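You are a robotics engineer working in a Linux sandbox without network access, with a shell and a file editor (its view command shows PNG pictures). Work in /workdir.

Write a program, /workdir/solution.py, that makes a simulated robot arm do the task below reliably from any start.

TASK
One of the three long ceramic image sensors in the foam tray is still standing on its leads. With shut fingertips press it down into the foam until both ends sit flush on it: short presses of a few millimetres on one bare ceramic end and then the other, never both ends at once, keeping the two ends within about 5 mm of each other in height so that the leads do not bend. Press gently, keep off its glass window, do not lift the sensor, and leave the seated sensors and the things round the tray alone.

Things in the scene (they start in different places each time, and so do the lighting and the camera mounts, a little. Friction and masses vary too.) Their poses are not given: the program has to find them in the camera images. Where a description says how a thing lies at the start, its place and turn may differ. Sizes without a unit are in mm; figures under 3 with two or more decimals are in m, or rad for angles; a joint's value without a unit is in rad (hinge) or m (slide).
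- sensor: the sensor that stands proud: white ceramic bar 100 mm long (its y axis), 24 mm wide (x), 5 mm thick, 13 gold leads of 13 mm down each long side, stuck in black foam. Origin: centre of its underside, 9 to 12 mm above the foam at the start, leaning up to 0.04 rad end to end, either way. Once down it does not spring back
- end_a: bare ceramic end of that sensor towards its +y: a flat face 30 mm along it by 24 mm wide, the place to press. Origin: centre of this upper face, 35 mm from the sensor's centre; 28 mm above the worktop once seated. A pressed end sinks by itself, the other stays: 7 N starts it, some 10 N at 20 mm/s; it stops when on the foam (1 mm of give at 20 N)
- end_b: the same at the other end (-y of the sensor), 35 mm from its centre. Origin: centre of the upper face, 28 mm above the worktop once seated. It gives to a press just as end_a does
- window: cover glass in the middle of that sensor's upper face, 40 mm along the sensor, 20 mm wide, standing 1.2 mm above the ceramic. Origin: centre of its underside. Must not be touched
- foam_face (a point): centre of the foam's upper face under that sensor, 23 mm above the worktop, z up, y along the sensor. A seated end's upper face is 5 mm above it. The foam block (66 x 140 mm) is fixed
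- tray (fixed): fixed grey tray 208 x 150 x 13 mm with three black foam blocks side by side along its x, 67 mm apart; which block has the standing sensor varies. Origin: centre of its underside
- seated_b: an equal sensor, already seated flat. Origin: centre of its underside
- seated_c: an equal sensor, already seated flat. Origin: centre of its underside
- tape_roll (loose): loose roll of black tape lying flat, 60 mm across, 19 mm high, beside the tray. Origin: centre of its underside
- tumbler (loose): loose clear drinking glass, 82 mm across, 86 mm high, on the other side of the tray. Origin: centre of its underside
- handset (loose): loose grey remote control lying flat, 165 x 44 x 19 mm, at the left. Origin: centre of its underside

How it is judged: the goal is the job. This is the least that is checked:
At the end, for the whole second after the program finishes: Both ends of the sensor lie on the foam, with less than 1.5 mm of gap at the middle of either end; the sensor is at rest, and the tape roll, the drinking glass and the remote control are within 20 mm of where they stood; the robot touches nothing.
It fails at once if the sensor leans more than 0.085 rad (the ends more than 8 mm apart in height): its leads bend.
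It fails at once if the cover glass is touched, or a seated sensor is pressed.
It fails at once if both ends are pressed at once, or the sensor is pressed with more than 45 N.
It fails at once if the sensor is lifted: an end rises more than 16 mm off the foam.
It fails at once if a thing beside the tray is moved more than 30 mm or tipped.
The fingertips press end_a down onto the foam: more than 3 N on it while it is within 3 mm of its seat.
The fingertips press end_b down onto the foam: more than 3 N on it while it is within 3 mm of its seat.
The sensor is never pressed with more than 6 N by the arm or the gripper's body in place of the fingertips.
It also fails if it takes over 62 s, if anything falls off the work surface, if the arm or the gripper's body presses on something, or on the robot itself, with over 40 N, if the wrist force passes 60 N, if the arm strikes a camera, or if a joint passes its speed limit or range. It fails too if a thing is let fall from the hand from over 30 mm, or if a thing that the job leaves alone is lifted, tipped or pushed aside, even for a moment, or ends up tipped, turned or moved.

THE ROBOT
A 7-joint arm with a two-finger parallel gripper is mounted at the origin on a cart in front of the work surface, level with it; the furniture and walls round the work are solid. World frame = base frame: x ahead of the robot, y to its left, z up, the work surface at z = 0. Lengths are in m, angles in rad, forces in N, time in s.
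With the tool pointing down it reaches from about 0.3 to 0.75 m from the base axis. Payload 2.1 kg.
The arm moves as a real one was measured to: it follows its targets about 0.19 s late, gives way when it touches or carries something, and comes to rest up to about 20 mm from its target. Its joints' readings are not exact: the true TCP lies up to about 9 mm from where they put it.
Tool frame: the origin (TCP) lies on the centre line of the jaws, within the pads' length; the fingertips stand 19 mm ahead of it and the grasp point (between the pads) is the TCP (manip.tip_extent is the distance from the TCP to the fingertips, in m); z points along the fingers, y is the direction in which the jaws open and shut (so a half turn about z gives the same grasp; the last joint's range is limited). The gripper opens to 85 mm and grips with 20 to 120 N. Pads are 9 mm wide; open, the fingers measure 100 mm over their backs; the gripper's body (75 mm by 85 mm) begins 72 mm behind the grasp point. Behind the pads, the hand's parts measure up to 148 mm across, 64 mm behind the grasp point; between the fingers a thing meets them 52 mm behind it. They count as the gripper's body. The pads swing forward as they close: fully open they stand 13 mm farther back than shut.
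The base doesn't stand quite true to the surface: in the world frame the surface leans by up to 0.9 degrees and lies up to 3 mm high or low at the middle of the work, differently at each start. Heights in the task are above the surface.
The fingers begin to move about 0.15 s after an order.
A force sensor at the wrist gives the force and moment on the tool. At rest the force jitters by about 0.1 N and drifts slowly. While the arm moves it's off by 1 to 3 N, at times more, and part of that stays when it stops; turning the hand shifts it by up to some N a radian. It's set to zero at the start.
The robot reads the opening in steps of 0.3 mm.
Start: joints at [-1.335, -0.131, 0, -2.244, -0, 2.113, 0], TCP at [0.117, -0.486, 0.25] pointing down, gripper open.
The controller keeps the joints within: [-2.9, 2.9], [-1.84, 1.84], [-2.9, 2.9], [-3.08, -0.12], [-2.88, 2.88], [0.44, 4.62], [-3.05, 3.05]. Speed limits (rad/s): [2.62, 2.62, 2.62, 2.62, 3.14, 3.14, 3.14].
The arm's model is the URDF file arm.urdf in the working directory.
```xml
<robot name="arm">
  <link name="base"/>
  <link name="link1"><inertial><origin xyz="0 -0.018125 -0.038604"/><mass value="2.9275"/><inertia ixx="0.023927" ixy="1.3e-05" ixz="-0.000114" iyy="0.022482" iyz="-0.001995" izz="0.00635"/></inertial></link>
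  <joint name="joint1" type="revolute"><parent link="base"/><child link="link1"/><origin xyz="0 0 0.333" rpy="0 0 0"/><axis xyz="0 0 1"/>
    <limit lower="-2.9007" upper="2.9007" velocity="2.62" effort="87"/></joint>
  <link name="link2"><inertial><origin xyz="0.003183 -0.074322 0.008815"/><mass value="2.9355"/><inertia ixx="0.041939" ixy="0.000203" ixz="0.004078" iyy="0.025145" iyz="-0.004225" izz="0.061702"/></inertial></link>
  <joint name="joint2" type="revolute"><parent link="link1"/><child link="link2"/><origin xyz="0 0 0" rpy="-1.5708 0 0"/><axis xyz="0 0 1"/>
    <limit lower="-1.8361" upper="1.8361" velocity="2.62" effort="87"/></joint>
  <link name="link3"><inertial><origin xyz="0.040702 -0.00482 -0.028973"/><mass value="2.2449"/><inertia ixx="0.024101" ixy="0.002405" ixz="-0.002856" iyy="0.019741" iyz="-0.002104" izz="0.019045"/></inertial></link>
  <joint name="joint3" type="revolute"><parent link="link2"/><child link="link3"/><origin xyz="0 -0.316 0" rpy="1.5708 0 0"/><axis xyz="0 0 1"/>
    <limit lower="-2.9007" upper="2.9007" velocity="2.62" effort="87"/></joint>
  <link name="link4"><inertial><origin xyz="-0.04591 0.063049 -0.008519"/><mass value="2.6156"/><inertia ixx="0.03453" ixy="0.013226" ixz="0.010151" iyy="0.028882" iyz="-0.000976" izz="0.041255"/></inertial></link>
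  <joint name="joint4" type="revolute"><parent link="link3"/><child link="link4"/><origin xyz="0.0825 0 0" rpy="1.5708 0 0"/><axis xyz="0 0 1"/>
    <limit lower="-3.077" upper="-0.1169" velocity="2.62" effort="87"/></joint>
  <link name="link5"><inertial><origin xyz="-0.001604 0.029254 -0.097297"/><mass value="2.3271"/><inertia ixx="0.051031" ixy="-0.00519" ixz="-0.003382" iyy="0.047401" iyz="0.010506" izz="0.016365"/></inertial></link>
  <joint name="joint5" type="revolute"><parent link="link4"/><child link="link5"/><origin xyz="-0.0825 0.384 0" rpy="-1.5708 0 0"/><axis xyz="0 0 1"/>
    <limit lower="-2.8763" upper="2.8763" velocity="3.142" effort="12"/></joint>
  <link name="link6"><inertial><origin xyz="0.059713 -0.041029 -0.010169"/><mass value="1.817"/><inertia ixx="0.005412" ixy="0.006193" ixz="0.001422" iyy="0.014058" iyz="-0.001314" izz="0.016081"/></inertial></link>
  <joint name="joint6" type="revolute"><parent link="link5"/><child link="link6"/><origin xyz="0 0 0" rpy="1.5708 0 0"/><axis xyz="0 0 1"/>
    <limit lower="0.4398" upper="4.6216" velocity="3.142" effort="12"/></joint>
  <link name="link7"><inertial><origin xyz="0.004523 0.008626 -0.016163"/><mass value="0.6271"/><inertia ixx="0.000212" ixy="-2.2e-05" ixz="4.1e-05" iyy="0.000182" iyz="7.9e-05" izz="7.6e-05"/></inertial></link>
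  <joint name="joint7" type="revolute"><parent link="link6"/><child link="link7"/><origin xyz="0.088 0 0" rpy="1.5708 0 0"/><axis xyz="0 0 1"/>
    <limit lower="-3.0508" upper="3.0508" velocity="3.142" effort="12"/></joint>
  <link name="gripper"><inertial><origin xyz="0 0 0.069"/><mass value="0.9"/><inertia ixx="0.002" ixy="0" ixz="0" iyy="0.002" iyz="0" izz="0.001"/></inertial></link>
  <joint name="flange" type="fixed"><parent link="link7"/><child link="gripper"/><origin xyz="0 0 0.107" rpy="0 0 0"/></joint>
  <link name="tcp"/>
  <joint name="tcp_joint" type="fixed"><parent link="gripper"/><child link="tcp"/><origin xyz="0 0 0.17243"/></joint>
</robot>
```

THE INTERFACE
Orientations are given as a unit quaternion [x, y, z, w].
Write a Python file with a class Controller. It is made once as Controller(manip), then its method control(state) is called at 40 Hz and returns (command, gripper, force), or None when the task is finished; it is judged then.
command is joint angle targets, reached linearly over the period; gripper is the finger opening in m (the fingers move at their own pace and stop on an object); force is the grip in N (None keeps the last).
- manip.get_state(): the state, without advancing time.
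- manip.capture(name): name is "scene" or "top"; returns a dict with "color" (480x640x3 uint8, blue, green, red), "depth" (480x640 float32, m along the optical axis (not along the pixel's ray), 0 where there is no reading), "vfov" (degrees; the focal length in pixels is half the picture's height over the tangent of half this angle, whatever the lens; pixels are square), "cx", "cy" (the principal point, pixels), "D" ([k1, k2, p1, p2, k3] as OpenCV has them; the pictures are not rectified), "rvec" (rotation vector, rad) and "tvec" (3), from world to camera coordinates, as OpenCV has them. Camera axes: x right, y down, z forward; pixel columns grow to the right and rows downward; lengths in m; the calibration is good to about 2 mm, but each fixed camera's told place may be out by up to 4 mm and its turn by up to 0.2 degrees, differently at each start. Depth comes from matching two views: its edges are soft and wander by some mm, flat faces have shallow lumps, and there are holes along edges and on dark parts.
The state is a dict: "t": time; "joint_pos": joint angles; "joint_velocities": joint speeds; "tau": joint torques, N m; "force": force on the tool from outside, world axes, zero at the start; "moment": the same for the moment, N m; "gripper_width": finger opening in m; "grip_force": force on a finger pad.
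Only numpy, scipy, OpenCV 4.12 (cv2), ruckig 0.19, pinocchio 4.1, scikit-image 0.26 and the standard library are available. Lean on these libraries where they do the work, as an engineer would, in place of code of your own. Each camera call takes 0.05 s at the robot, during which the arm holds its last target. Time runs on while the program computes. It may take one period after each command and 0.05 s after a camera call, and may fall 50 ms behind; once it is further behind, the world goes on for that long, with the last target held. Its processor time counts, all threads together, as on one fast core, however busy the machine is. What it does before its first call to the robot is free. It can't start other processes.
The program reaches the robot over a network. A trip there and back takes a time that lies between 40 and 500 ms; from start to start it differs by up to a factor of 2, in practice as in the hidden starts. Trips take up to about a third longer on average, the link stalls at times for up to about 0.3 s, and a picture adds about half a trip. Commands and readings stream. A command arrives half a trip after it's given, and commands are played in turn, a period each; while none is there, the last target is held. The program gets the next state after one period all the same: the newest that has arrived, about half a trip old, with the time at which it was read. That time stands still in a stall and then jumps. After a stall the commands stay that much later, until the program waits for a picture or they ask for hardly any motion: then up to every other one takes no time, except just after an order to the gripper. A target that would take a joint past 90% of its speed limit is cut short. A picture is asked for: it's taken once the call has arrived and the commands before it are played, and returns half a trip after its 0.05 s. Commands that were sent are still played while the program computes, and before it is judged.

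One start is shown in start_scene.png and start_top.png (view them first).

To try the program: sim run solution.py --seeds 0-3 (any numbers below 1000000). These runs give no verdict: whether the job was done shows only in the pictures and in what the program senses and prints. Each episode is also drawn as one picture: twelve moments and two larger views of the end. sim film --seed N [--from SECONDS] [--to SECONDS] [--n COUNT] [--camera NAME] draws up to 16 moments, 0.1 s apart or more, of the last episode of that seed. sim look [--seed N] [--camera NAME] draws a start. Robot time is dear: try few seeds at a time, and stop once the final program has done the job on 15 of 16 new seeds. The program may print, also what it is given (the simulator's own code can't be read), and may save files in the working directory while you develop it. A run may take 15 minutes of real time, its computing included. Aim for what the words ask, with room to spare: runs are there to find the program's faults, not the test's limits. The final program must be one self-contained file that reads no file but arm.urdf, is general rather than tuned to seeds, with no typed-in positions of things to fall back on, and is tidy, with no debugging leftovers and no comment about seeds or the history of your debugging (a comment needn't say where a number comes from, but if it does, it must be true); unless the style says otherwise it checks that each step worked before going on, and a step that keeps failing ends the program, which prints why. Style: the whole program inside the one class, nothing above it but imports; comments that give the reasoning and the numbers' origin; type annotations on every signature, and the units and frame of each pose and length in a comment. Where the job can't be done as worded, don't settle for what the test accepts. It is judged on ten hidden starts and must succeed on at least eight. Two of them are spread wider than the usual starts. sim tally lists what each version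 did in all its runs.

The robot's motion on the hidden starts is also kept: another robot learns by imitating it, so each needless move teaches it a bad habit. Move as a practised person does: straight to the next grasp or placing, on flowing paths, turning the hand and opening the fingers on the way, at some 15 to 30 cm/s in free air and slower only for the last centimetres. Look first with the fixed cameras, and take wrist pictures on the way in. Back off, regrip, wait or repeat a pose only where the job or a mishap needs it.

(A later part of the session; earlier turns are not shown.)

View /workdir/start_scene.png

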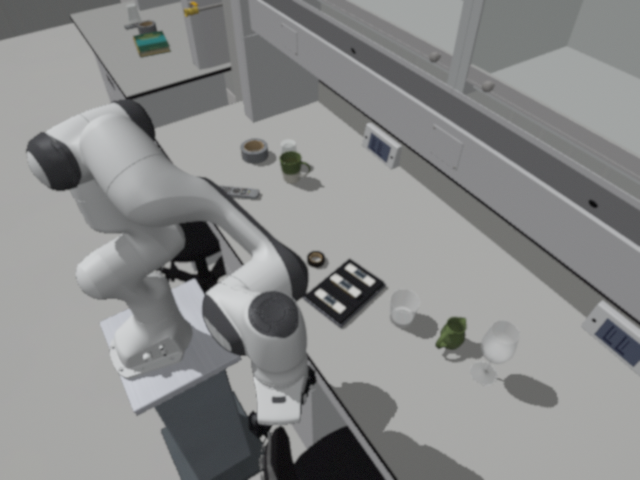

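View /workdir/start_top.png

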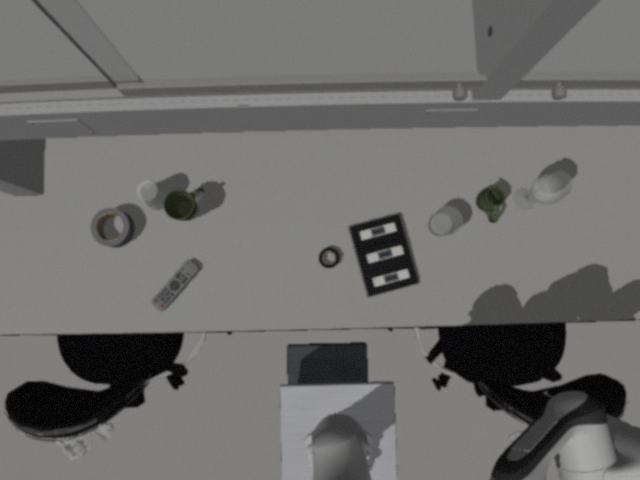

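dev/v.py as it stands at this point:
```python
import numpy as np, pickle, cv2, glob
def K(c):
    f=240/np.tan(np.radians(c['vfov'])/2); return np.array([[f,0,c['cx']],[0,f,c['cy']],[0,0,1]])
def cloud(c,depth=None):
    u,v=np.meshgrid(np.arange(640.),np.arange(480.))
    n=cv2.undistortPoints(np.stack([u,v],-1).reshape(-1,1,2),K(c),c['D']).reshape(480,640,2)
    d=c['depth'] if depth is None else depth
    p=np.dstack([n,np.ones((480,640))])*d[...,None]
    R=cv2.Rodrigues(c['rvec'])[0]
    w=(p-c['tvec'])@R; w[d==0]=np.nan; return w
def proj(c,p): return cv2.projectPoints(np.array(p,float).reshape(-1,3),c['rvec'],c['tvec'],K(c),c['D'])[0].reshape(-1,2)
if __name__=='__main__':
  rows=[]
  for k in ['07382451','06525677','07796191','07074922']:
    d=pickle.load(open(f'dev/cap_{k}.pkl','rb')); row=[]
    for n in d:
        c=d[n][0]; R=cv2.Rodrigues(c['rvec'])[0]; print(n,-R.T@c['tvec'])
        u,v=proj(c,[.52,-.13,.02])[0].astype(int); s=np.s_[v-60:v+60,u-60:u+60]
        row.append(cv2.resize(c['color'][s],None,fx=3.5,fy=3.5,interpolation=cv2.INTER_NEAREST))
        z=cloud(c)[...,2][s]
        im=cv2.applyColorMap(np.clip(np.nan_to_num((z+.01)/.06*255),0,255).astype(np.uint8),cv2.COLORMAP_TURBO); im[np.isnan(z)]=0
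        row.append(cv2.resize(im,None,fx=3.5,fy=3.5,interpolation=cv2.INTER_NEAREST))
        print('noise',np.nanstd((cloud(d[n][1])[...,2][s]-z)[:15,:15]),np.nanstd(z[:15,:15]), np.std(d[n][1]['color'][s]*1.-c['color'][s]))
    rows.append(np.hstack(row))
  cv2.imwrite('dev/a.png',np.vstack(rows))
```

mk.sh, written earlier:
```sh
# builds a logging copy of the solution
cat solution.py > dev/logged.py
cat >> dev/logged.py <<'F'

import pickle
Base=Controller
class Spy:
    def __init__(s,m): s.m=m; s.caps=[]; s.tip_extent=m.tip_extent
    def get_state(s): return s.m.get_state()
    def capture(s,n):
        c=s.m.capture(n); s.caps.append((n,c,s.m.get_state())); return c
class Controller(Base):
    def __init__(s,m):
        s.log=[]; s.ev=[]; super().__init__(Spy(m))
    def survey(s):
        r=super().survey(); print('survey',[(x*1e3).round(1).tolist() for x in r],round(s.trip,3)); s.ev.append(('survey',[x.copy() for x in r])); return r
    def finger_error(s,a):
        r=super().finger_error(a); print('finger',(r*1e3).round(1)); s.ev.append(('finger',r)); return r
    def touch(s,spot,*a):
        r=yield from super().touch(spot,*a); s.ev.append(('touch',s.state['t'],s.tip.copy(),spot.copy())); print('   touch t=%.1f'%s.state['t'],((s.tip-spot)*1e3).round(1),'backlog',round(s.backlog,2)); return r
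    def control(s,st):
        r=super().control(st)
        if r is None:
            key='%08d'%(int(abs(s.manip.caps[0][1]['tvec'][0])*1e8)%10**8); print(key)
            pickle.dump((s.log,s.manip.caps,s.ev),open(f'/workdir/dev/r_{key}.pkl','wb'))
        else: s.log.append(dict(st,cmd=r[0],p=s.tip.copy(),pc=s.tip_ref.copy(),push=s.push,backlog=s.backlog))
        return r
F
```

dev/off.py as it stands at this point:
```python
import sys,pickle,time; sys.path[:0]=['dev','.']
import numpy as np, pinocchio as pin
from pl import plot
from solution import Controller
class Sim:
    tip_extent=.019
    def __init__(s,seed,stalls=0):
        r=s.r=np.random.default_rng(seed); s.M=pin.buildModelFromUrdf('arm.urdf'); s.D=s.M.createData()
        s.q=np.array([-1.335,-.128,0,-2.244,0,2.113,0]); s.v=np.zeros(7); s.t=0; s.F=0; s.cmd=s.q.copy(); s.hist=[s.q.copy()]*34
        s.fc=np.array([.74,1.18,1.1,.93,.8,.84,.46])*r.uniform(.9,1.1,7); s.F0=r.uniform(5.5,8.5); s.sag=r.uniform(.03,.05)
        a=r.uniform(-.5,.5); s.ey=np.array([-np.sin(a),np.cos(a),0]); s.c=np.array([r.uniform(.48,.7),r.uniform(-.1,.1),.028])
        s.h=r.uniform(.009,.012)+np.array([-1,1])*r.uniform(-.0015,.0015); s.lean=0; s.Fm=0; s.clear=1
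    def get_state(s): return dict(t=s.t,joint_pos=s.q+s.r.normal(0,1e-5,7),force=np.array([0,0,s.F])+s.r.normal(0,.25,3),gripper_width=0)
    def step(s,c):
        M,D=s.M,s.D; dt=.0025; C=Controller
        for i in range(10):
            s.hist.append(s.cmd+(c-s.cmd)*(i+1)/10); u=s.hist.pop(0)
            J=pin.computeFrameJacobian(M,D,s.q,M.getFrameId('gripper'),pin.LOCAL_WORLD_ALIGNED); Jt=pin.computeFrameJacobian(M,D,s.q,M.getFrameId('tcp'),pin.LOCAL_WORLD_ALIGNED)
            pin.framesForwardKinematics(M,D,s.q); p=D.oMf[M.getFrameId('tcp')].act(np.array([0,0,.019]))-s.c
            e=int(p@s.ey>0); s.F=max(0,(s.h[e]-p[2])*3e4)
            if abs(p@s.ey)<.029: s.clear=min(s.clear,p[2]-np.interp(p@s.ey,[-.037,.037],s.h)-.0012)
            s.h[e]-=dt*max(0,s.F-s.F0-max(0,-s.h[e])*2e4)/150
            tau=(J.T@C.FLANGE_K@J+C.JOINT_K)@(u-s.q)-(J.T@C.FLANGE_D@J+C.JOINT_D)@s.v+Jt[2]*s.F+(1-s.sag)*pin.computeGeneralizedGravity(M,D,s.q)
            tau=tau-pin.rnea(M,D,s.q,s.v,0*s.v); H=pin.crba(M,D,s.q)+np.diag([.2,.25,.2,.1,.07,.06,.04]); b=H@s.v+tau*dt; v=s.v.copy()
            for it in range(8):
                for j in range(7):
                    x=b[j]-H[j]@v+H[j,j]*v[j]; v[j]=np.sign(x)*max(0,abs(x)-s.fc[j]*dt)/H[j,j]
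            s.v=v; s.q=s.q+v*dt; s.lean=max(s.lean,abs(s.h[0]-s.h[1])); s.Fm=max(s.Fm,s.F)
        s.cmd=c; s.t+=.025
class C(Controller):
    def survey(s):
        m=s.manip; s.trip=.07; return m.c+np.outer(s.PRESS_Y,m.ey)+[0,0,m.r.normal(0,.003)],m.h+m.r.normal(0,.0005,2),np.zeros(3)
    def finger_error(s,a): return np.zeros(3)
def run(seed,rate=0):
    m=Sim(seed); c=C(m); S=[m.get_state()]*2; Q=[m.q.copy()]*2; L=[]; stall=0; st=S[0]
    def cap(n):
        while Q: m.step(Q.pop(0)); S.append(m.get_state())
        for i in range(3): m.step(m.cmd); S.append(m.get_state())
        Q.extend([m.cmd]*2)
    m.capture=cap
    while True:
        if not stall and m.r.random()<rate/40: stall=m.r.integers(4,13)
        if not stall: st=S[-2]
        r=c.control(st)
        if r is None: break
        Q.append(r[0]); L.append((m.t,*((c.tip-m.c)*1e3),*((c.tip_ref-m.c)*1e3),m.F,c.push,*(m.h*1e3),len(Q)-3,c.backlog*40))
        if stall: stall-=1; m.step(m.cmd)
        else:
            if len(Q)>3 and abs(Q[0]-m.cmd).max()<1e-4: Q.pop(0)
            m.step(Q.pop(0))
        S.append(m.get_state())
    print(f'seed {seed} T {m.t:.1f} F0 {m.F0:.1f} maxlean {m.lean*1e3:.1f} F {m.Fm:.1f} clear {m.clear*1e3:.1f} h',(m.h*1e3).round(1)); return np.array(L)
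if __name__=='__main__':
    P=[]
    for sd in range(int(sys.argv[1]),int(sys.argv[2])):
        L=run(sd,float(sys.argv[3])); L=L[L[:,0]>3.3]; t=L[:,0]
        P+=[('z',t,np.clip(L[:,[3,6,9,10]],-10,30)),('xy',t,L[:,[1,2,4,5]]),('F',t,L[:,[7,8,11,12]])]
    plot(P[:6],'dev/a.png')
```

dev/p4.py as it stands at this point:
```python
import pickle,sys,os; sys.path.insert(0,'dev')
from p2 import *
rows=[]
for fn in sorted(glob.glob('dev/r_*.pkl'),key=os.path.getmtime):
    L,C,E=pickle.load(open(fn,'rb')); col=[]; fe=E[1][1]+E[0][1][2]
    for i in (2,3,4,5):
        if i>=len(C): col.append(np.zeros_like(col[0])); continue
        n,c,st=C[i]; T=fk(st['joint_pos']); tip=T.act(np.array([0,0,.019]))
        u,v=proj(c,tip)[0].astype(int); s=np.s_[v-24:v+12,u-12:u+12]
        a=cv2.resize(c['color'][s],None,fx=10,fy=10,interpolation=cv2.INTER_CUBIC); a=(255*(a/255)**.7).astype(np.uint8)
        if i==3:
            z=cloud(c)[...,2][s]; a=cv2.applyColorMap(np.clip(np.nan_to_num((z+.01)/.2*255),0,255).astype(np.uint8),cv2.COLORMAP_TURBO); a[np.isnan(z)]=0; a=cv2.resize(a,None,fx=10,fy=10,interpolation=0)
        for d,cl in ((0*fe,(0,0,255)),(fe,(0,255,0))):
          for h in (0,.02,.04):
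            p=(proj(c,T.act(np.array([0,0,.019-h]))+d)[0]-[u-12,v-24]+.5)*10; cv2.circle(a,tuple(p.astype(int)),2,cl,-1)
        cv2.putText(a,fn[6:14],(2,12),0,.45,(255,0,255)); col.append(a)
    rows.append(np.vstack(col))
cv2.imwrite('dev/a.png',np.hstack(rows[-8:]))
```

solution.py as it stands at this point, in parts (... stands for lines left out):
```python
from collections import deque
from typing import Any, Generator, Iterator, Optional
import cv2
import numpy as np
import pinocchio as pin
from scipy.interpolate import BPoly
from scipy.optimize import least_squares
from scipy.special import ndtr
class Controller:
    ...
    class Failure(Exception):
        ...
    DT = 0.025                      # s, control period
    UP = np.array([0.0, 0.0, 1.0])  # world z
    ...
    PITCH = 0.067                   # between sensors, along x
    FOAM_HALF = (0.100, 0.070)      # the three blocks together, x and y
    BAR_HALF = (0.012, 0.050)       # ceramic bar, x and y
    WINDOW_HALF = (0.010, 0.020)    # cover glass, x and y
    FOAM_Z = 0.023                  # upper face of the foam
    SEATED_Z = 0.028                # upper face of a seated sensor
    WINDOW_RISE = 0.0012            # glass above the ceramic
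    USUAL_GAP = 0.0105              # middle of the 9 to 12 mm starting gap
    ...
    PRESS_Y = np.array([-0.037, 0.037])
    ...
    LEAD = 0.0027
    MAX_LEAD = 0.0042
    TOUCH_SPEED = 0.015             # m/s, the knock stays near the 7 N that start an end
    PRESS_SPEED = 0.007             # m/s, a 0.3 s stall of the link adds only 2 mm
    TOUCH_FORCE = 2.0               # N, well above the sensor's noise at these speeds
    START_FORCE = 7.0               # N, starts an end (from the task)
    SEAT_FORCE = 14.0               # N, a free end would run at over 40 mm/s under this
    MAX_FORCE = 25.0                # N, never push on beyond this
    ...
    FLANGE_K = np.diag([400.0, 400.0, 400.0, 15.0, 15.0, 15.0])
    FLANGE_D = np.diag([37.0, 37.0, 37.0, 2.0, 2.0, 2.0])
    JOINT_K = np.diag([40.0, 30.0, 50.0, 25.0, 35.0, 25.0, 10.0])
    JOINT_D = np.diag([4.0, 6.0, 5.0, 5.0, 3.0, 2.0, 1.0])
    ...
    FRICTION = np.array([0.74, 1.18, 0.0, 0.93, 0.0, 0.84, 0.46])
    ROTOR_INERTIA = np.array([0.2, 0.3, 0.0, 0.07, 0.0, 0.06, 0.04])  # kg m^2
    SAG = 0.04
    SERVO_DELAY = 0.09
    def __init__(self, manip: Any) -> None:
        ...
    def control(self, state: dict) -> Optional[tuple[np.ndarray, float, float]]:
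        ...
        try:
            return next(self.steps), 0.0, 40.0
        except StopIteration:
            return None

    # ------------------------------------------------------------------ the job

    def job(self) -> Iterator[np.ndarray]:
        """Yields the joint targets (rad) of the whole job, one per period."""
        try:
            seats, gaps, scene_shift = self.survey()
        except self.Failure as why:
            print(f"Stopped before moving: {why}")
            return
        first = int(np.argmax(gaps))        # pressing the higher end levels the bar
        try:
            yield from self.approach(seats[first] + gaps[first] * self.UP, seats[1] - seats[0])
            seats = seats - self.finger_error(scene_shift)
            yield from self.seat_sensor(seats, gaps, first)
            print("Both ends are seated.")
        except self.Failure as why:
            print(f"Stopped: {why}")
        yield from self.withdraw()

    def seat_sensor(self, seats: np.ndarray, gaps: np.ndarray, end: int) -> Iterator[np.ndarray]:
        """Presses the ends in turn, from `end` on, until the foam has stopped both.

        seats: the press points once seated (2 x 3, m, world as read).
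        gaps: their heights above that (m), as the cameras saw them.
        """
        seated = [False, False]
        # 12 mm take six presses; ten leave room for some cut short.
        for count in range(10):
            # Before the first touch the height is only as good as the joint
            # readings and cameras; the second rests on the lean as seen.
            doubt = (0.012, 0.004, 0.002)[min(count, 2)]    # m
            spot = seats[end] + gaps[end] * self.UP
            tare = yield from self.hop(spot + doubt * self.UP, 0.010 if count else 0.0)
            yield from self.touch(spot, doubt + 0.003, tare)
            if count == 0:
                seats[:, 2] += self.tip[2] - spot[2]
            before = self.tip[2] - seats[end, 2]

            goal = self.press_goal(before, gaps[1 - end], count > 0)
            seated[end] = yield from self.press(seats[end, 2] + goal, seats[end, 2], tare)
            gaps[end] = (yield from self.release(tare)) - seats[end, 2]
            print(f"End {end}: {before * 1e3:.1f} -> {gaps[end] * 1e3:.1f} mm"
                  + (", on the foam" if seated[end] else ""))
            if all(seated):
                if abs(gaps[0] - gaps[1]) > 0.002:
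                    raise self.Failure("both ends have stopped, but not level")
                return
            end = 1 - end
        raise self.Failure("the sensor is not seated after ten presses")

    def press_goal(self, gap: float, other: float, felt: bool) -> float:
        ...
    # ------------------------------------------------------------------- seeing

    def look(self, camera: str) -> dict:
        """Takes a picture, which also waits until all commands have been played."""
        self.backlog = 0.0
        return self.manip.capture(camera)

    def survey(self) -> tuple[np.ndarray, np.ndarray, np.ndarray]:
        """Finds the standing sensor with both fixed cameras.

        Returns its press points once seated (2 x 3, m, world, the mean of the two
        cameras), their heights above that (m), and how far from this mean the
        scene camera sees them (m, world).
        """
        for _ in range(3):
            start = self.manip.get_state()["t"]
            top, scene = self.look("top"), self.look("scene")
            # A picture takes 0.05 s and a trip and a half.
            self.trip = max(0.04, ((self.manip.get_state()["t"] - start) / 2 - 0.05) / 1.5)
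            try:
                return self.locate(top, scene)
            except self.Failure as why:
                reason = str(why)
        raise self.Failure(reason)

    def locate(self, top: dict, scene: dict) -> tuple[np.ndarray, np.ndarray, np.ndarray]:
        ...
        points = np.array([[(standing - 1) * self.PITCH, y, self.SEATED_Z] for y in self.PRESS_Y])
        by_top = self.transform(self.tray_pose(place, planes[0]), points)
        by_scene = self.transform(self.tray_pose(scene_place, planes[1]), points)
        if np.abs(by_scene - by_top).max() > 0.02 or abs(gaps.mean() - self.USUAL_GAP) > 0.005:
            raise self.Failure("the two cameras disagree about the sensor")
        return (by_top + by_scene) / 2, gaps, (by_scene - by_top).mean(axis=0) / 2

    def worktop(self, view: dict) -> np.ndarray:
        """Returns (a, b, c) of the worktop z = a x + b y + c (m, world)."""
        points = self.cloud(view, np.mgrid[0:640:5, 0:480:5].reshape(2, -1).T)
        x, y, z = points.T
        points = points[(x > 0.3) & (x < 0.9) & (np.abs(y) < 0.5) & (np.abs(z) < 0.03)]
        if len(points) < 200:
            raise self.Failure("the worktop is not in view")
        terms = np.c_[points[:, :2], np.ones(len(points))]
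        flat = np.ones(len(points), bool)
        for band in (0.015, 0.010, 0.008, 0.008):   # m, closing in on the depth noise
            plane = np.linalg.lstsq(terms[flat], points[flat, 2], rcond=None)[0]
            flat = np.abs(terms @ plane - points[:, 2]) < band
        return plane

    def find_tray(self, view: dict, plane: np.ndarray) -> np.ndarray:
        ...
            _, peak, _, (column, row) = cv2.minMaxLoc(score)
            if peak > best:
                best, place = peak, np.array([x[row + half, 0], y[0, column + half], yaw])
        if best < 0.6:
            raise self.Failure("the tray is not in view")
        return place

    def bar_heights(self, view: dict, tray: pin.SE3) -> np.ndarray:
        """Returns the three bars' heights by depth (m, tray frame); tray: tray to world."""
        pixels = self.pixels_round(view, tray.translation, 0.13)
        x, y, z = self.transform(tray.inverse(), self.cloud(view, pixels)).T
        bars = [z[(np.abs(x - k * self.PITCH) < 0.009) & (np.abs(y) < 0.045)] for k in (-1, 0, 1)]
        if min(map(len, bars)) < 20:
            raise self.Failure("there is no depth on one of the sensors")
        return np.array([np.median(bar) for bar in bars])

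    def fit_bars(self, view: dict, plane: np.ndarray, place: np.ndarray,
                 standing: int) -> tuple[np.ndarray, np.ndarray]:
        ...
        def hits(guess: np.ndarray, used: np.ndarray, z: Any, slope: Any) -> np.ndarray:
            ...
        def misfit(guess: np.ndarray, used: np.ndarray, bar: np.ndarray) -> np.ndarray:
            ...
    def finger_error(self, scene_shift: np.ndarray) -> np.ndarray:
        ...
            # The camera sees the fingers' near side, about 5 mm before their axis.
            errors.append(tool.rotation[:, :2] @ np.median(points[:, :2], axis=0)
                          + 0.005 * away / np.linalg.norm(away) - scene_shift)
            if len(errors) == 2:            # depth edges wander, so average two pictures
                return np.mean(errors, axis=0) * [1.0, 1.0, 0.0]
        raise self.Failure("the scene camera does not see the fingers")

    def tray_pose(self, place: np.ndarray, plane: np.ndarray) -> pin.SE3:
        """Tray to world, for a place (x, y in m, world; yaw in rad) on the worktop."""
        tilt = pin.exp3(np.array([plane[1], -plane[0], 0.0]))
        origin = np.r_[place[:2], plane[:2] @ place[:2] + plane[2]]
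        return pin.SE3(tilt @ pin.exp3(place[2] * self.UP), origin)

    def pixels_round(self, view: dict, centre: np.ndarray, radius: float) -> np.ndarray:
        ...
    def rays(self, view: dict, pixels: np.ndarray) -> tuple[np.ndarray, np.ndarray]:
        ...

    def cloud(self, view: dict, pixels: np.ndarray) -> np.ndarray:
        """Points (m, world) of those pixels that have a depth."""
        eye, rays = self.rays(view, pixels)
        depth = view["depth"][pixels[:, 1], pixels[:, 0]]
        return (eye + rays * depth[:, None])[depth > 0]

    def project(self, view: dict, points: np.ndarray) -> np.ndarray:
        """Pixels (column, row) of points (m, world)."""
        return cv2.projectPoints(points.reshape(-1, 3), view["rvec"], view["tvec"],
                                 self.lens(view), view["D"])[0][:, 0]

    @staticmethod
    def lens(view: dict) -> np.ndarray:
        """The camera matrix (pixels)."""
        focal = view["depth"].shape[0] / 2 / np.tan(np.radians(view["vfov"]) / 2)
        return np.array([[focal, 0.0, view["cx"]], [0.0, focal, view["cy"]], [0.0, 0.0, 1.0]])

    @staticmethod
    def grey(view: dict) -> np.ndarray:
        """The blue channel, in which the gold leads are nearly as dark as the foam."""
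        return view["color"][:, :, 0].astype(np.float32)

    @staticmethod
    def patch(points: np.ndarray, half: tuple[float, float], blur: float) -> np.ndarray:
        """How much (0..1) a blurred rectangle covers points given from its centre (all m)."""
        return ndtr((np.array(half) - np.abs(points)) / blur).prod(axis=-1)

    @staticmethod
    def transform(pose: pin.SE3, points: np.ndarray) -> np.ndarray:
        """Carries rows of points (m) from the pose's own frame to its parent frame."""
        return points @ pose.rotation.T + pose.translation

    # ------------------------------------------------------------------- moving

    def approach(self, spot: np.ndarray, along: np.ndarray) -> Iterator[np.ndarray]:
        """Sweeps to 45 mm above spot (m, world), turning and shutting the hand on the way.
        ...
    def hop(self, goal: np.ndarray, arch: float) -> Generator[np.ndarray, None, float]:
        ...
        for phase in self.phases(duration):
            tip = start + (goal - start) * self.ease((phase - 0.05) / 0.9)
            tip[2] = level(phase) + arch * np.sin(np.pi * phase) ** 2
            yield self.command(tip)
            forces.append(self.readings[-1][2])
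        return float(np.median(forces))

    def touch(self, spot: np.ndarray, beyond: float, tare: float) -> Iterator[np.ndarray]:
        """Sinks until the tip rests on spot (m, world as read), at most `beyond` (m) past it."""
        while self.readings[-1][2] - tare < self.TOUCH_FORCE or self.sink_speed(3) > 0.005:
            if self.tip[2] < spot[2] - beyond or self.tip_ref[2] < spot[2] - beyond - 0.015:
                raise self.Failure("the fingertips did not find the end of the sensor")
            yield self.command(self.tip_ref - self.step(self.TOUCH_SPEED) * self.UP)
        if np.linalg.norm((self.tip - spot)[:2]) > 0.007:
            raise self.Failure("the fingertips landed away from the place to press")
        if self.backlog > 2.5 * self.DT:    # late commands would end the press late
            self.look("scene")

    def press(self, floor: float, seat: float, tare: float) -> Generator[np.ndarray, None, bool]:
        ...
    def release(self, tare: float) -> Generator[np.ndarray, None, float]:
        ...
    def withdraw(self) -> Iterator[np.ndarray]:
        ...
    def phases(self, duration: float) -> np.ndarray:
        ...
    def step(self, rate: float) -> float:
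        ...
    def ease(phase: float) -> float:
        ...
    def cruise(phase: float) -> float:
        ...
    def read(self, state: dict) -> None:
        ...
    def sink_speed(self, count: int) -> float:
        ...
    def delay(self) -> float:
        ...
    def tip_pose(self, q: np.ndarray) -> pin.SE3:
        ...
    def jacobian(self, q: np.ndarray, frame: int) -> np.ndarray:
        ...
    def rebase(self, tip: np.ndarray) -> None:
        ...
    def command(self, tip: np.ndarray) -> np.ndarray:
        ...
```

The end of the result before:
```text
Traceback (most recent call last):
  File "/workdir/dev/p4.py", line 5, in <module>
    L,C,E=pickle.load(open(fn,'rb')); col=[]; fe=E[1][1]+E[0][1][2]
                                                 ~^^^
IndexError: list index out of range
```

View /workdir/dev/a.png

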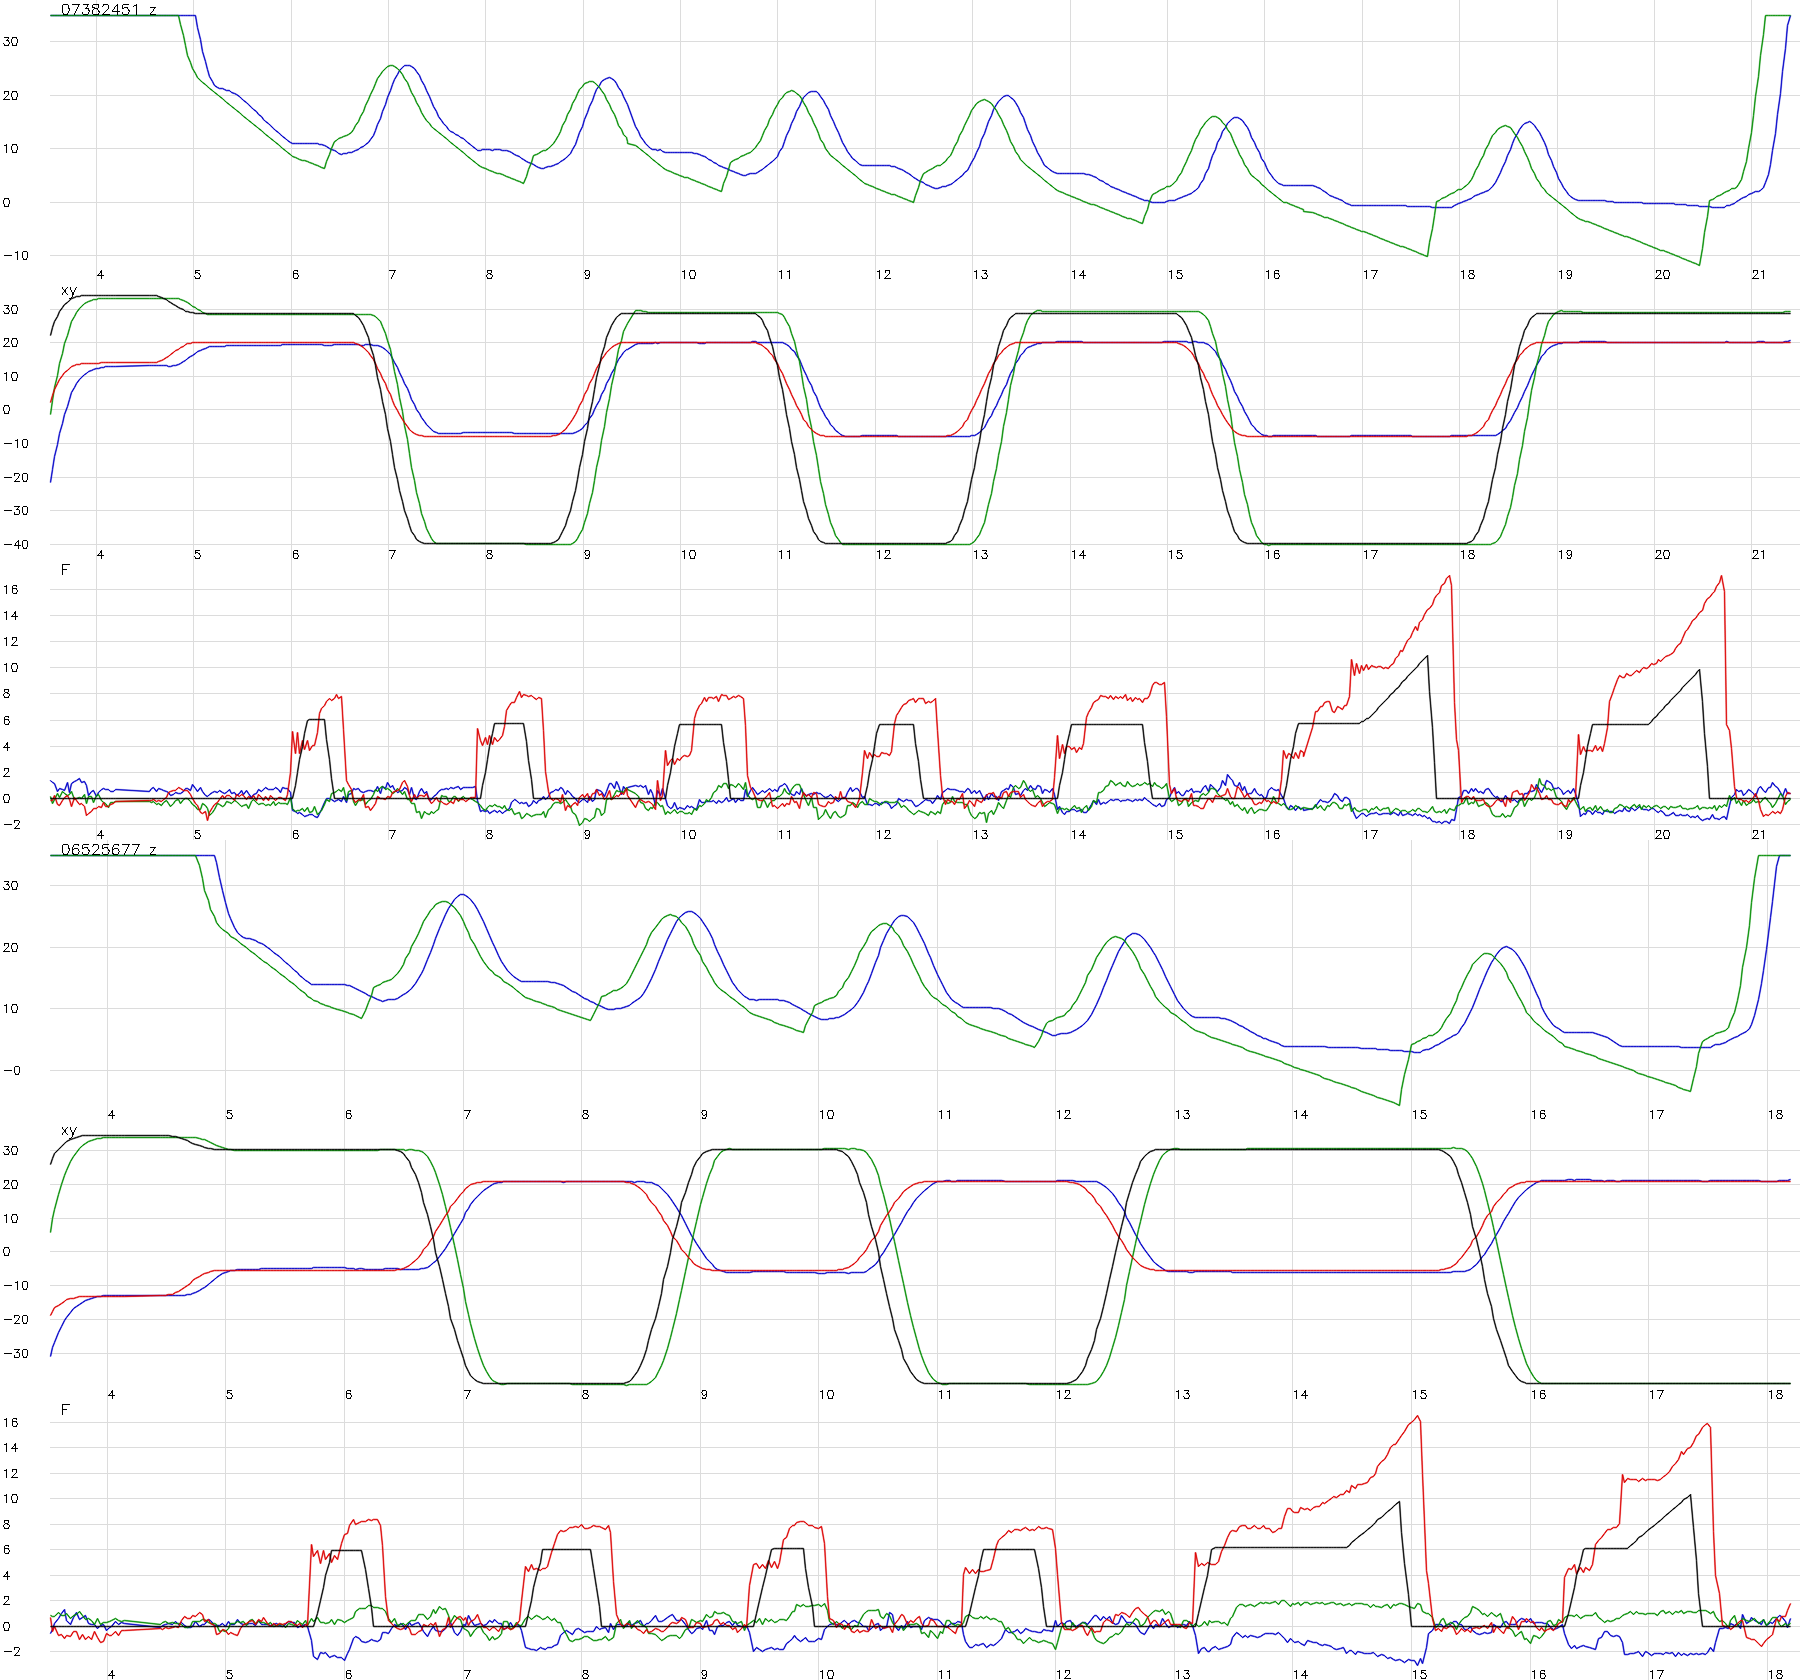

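```bash
cd /workdir; sed -i '/past_refs/d' solution.py; export OMP_NUM_THREADS=1; python3 dev/off.py 10 22 .3 | grep -v -e End -e Both
python3 - <<'E'
import sys; sys.path[:0]=['dev','.']
from off import *; from v import *
c=Controller(Sim(0)); L,C,E=pickle.load(open('dev/r_04762533.pkl','rb'))
print(c.worktop(C[0][1]),c.worktop(C[1][1]),c.find_tray(C[0][1],c.worktop(C[0][1])))
def hz(v):
    z=cloud(v)[...,2]; a=cv2.applyColorMap(np.clip(np.nan_to_num((z+.01)/.06*255),0,255).astype(np.uint8),cv2.COLORMAP_TURBO); a[np.isnan(z)]=0; return a
cv2.imwrite('dev/a.png',np.vstack([np.hstack([C[i][1]['color'],hz(C[i][1])]) for i in (0,1)]))
E
```

View /workdir/dev/a.png

```text
seed 10 T 24.9 F0 8.0 maxlean 2.3 F 17.6 clear 7.6 h [-0.5 -0.4]
seed 11 T 18.8 F0 5.9 maxlean 2.3 F 16.6 clear 6.7 h [-0.5 -0.5]
seed 12 T 19.6 F0 5.8 maxlean 2.5 F 16.4 clear 7.1 h [-0.5 -0.5]
seed 13 T 20.7 F0 5.5 maxlean 3.2 F 20.6 clear 7.9 h [-0.8 -0.6]
seed 14 T 27.4 F0 7.6 maxlean 2.3 F 18.9 clear 7.9 h [-0.4 -0.6]
seed 15 T 23.6 F0 6.5 maxlean 3.5 F 18.0 clear 8.6 h [-0.6 -0.5]
seed 16 T 23.8 F0 8.1 maxlean 2.5 F 18.6 clear 8.3 h [-0.4 -0.5]
seed 17 T 22.8 F0 7.3 maxlean 3.0 F 16.5 clear 7.7 h [-0.5 -0.5]
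seed 18 T 24.5 F0 7.2 maxlean 2.5 F 17.5 clear 9.1 h [-0.5 -0.5]
seed 19 T 21.7 F0 7.1 maxlean 3.4 F 16.4 clear 8.8 h [-0.5 -0.5]
seed 20 T 21.4 F0 8.5 maxlean 3.8 F 16.7 clear 8.2 h [-0.4 -0.4]
seed 21 T 20.4 F0 5.8 maxlean 2.8 F 16.5 clear 6.4 h [-0.5 -0.5]
[ 0.00962149  0.01302237 -0.00168914] [ 0.00452959  0.01274003 -0.00265064] [ 0.475       0.17       -0.20943951]
```

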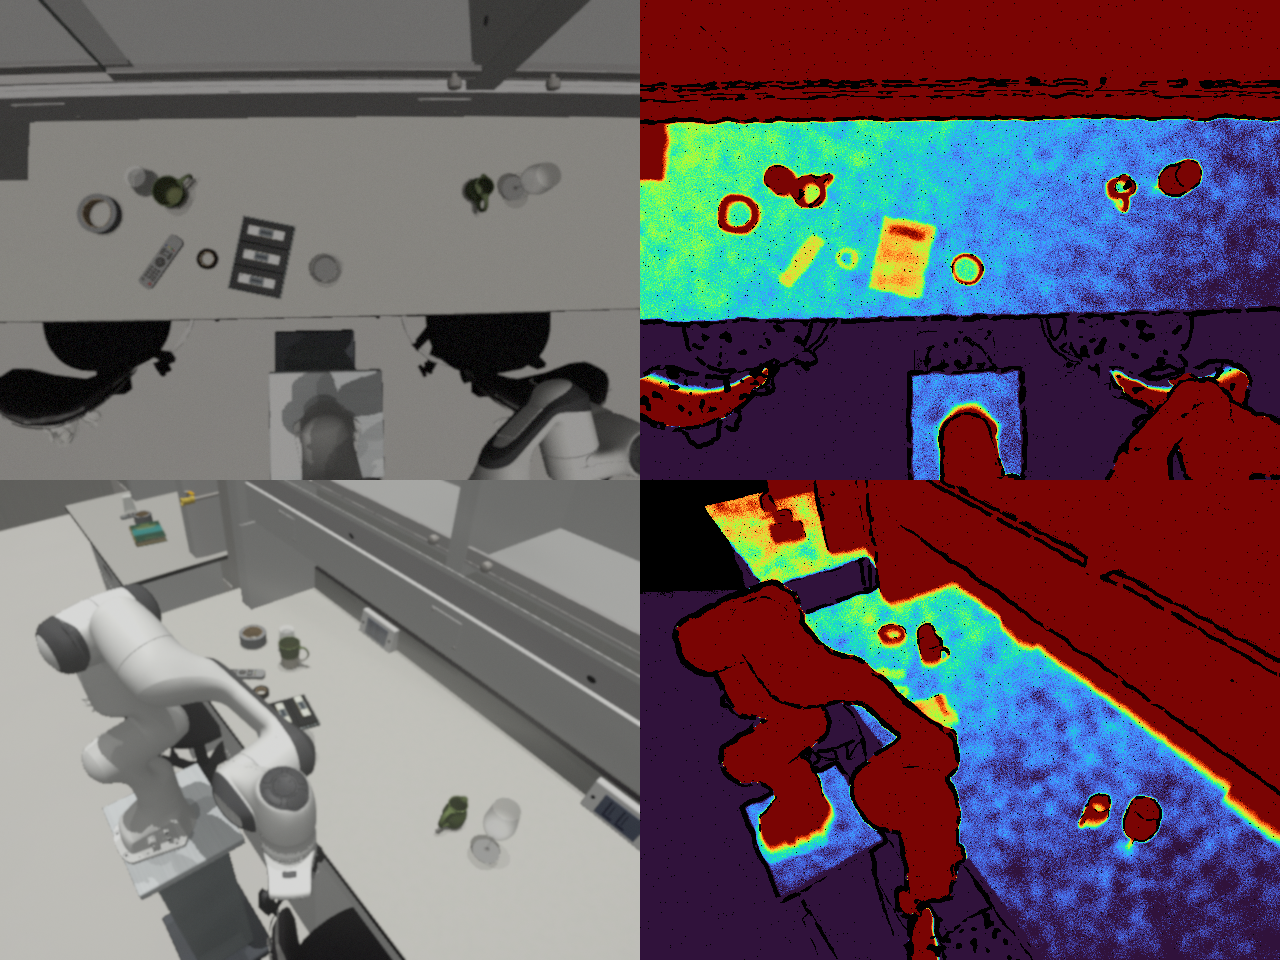

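```bash
cd /workdir; python3 - <<'E'
s=open('solution.py').read()
def rep(a,b):
    global s
    assert s.count(a)==1,a
    s=s.replace(a,b)
def cut(a,b,new):
    global s
    i=s.index(a); j=s.index(b,i); s=s[:i]+new+s[j:]
cut('    def job(','    def seat_sensor','''    def job(self) -> Iterator[np.ndarray]:
        """Yields the joint targets (rad) of the whole job, one per period."""
        try:
            place, standing, by_top, scene = self.survey()
            sighting = self.sight(scene, place, standing, 0.85)
        except self.Failure as why:
            print(f"Stopped before moving: {why}")
            return
        # Start on the higher end, which levels the bar. If the parked arm hides the
        # tray, start on the end from which the hand leaves the camera a clear view.
        first = int(np.argmax(sighting[1] if sighting
                              else np.linalg.norm(by_top - self.eye(scene), axis=1)))
        try:
            yield from self.approach(by_top[first] + self.USUAL_GAP * self.UP,
                                     by_top[1] - by_top[0])
            error, scene = self.finger_error()
            sighting = sighting or self.sight(scene, place, standing, 0.5)
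            if not sighting:
                raise self.Failure("the scene camera does not confirm the standing sensor")
            # Fingers and sensor are seen by the same camera, so its own error cancels.
            seats, gaps = sighting[0] - error, sighting[1]
            seats[:, 2] = (seats[:, 2] + by_top[:, 2]) / 2
            yield from self.seat_sensor(seats, gaps, first)
            print("Both ends are seated.")
        except self.Failure as why:
            print(f"Stopped: {why}")
        yield from self.withdraw()

''')
cut('    def survey(','    def worktop','''    def survey(self) -> tuple[np.ndarray, int, np.ndarray, dict]:
        """Looks with both cameras and finds the standing sensor from the top.

        Returns the tray's place (x, y in m, world; yaw in rad), which of its bars
        stands, that bar's seated press points (m, world) and the scene picture.
        """
        for _ in range(3):
            start = self.manip.get_state()["t"]
            top, scene = self.look("top"), self.look("scene")
            # A picture takes 0.05 s and a trip and a half.
            self.trip = max(0.04, ((self.manip.get_state()["t"] - start) / 2 - 0.05) / 1.5)
            try:
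                plane = self.worktop(top)
                place = self.find_tray(top, plane)
                standing = self.standing_bar(top, self.tray_pose(place, plane))
            except self.Failure as why:
                reason = str(why)
                continue
            place, _ = self.fit_bars(top, plane, place, standing)
            return place, standing, self.seats(place, plane, standing), scene
        raise self.Failure(reason)

    def sight(self, scene: dict, place: np.ndarray, standing: int,
              needed: float) -> Optional[tuple[np.ndarray, np.ndarray]]:
        """Measures the standing sensor in a scene picture, near a place found from the top.

        Depth is too lumpy for this, but the slanting view shows each end's height
        as a shift against the seated bars. Returns the seated press points
        (2 x 3, m, world) and the gaps under them (m), or None if less than the
        needed share of the tray is in view or the fit is not plausible.
        """
        plane = self.worktop(scene)
        if self.foam_pixels(scene, self.tray_pose(place, plane))[2] < needed:
            return None
        seen, gaps = self.fit_bars(scene, plane, place, standing)
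        if np.linalg.norm((seen - place)[:2]) > 0.025 or abs(gaps.mean() - self.USUAL_GAP) > 0.005:
            return None
        return self.seats(seen, plane, standing), gaps

''')
cut('    def bar_heights(','    def tray_pose','''    def standing_bar(self, view: dict, tray: pin.SE3) -> int:
        """Tells by depth which bar (0..2 along tray x) stands; tray: tray to world (m)."""
        pixels = self.pixels_round(view, tray.translation, 0.13)
        x, y, z = self.transform(tray.inverse(), self.cloud(view, pixels)).T
        bars = [z[(np.abs(x - k * self.PITCH) < 0.009) & (np.abs(y) < 0.045)] for k in (-1, 0, 1)]
        if min(map(len, bars)) < 20:
            raise self.Failure("there is no depth on one of the sensors")
        heights = [np.median(bar) for bar in bars]
        if max(heights) - np.median(heights) < 0.003:
            raise self.Failure("no sensor stands above the others")
        return int(np.argmax(heights))

    def foam_pixels(self, view: dict, tray: pin.SE3) -> tuple[np.ndarray, np.ndarray, float]:
        """The pixels with foam behind them and nothing tall in front; tray: tray to world (m).

        Returns them, the bar (0..2) each belongs to, and the share of the foam they
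        cover. The foam's rim is left out, as the worktop is as pale as ceramic.
        """
        pixels = self.pixels_round(view, tray.translation, 0.15)
        columns, rows = pixels.T
        eye, rays = tray.actInv(self.eye(view)), self.rays(view, pixels) @ tray.rotation
        hits = self.meet(eye, rays, self.FOAM_Z, 0.0)
        foam = np.all(np.abs(hits) < np.subtract(self.FOAM_HALF, 0.007), axis=1)
        depth = view["depth"][rows, columns]
        tall = np.zeros(view["depth"].shape, np.uint8)
        tall[rows, columns] = (depth > 0) & (eye[2] + depth * rays[:, 2] > 0.06)
        # Widened to take in the holes that depth has along edges.
        used = foam & (cv2.dilate(tall, np.ones((7, 7), np.uint8))[rows, columns] == 0)
        return pixels[used], np.round(hits[used, 0] / self.PITCH) + 1, used.sum() / max(foam.sum(), 1)

    def fit_bars(self, view: dict, plane: np.ndarray, place: np.ndarray,
                 standing: int) -> tuple[np.ndarray, np.ndarray]:
        """Fits a drawing of the three bars to the picture, to a fraction of a pixel.

        Returns the tray's place (x, y in m, world; yaw in rad) and the gaps (m)
        under the standing bar's press points, which only a slanting view can tell.
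        """
        eye, grey = self.eye(view), self.grey(view)
        # m, the pictures are blurred by about a pixel.
        blur = 0.9 * np.linalg.norm(eye - np.r_[place[:2], 0.0]) / self.lens(view)[0, 0]

        def misfit(guess: np.ndarray, rays: np.ndarray, shades: np.ndarray,
                   bar: np.ndarray) -> np.ndarray:
            """Grey levels left unexplained once each kind of face has its best shade."""
            tray = self.tray_pose(guess[:3], plane)
            origin, ways = tray.actInv(eye), rays @ tray.rotation
            gap, lean = guess[3] * (bar == standing), guess[4] * (bar == standing)
            centre = np.outer(bar - 1, [self.PITCH, 0.0])
            upper, lower, glass = (
                self.patch(self.meet(origin, ways, z + gap, lean) - centre, half, blur)
                for z, half in ((self.SEATED_Z, self.BAR_HALF), (self.FOAM_Z, self.BAR_HALF),
                                (self.SEATED_Z + self.WINDOW_RISE, self.WINDOW_HALF)))
            faces = np.c_[np.ones(len(bar)), upper, np.maximum(lower - upper, 0.0), glass]
            return faces @ np.linalg.lstsq(faces, shades, rcond=None)[0] - shades

        guess = np.r_[place, self.USUAL_GAP, 0.0]   # then the gap (m) and lean (rad)
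        for _ in range(2):                          # the second pass picks its pixels better
            pixels, bar, _ = self.foam_pixels(view, self.tray_pose(guess[:3], plane))
            seen = self.rays(view, pixels), grey[pixels[:, 1], pixels[:, 0]], bar
            guess = least_squares(misfit, guess, args=seen, loss="soft_l1", f_scale=8.0,
                                  x_scale=[1e-3, 1e-3, 1e-2, 1e-3, 2e-2], ftol=1e-4, max_nfev=20).x
        return guess[:3], guess[3] + np.clip(guess[4], -0.04, 0.04) * self.PRESS_Y

    def finger_error(self) -> tuple[np.ndarray, dict]:
        """Compares the fingers in the scene camera with the joint readings.

        Returns their place as seen less as read (m, world, level) and the last picture.
        """
        errors = []
        for _ in range(5):
            view = self.look("scene")
            tool = self.tip_pose(self.manip.get_state()["joint_pos"])
            pixels = self.pixels_round(view, tool.translation, 0.08)
            points = self.transform(tool.inverse(), self.cloud(view, pixels))
            # The slim stretch of the fingers, 15 to 50 mm behind their tips.
            points = points[(np.abs(points[:, 2] + 0.0325) < 0.0175)
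                            & (np.hypot(points[:, 0], points[:, 1]) < 0.03)]
            if len(points) < 15:
                continue
            away = (tool.translation - self.eye(view)) * [1.0, 1.0, 0.0]
            # The camera sees the fingers' near side, about 5 mm before their axis.
            errors.append(tool.rotation[:, :2] @ np.median(points[:, :2], axis=0)
                          + 0.005 * away / np.linalg.norm(away))
            if len(errors) == 2:            # depth edges wander, so average two pictures
                return np.mean(errors, axis=0) * [1.0, 1.0, 0.0], view
        raise self.Failure("the scene camera does not see the fingers")

    def seats(self, place: np.ndarray, plane: np.ndarray, bar: int) -> np.ndarray:
        """A bar's two press points once seated (2 x 3, m, world)."""
        points = np.array([[(bar - 1) * self.PITCH, y, self.SEATED_Z] for y in self.PRESS_Y])
        return self.transform(self.tray_pose(place, plane), points)

''')
cut('    def rays(','    def project','''    def rays(self, view: dict, pixels: np.ndarray) -> np.ndarray:
        """The pixels' rays (world axes, m per m of depth)."""
        ideal = cv2.undistortPoints(np.ascontiguousarray(pixels, float)[:, None],
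                                    self.lens(view), view["D"])[:, 0]
        return np.c_[ideal, np.ones(len(ideal))] @ cv2.Rodrigues(view["rvec"])[0]

    def cloud(self, view: dict, pixels: np.ndarray) -> np.ndarray:
        """Points (m, world) of those pixels that have a depth."""
        depth = view["depth"][pixels[:, 1], pixels[:, 0]]
        return (self.eye(view) + self.rays(view, pixels) * depth[:, None])[depth > 0]

''')
rep('''    @staticmethod
    def lens(''','''    @staticmethod
    def eye(view: dict) -> np.ndarray:
        """The camera's place (m, world)."""
        return -cv2.Rodrigues(view["rvec"])[0].T @ view["tvec"]

    @staticmethod
    def meet(eye: np.ndarray, rays: np.ndarray, height: float | np.ndarray,
             slope: float | np.ndarray) -> np.ndarray:
        """x, y at which rays from eye meet z = height + slope * y (all m, tray frame)."""
        reach = (height + slope * eye[1] - eye[2]) / (rays[:, 2] - slope * rays[:, 1])
        return eye[:2] + reach[:, None] * rays[:, :2]

    @staticmethod
    def lens(''')
open('solution.py','w').write(s)
s=open('dev/off.py').read()
cut("    def survey(s)","def run(","""    def survey(s):
        m=s.manip; s.trip=.07; s.S=m.c+np.outer(s.PRESS_Y,m.ey)+[0,0,m.r.normal(0,.003)]; return None,0,s.S,None
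    def sight(s,*a): return s.S.copy(),s.manip.h+s.manip.r.normal(0,.0007,2)
    def finger_error(s,*a): return np.zeros(3),None
""")
open('dev/off.py','w').write(s)
s=open('dev/mk.sh').read()
cut("    def survey(s)","    def touch(","""    def survey(s):
        r=super().survey(); print('survey',r[0].round(3),r[1],round(s.trip,3)); s.ev.append(('survey',[r[2].copy(),r[0],r[1]])); return r
    def sight(s,*a):
        r=super().sight(*a); print('sight',r and [((r[0]-s.ev[0][1][0]).mean(0)*1e3).round(1),(r[1]*1e3).round(1)]); s.ev.append(('sight',r and [x.copy() for x in r])); return r
    def finger_error(s,*a):
        r=super().finger_error(*a); print('finger',(r[0]*1e3).round(1)); s.ev.append(('finger',r[0])); return r
""")
open('dev/mk.sh','w').write(s)
s=open('dev/p4.py').read()
rep("fe=E[1][1]+E[0][1][2]","fe=[e[1] for e in E if e[0]=='finger'][0]")
rep("key=os.path.getmtime):","key=os.path.getmtime)[-int(sys.argv[1]):]:")
open('dev/p4.py','w').write(s)
E
cat >> dev/mk.sh <<'E'
cp dev/logged.py dev/logged2.py; cat >> dev/logged2.py <<'F'
B2=Controller
class Controller(B2):
    n=0
    def touch(s,*a):
        yield from super().touch(*a); s.n+=1
        if s.n<3: s.look('scene')
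F
E
export OMP_NUM_THREADS=1; sh dev/mk.sh; python3 dev/off.py 0 1 0 >/dev/null && sim run dev/logged2.py --seeds 7 | tee dev/o.txt && grep -q "Both ends" dev/o.txt && sim run dev/logged2.py --seeds 2-6 | grep -v -e drawn && python3 dev/p4.py 6
```

View /workdir/dev/a.png

```text
seed 7: ran (7.03 s, 0.29 s of it while the program computed)
  peaks (forces smoothed over 0.04 s; joint_speed as a share of its limit): {'wrist_N': 1.39, 'joint_speed': 0.3}
  printed:
    survey [ 0.475  0.173 -0.217] 2 0.069
    sight None
    finger [-6.5  7.3  0. ]
    sight None
    Stopped: the scene camera does not confirm the standing sensor
    04762533
seed 7 drawn, picture: /workdir/pics/film_15_7.png
1 run
```

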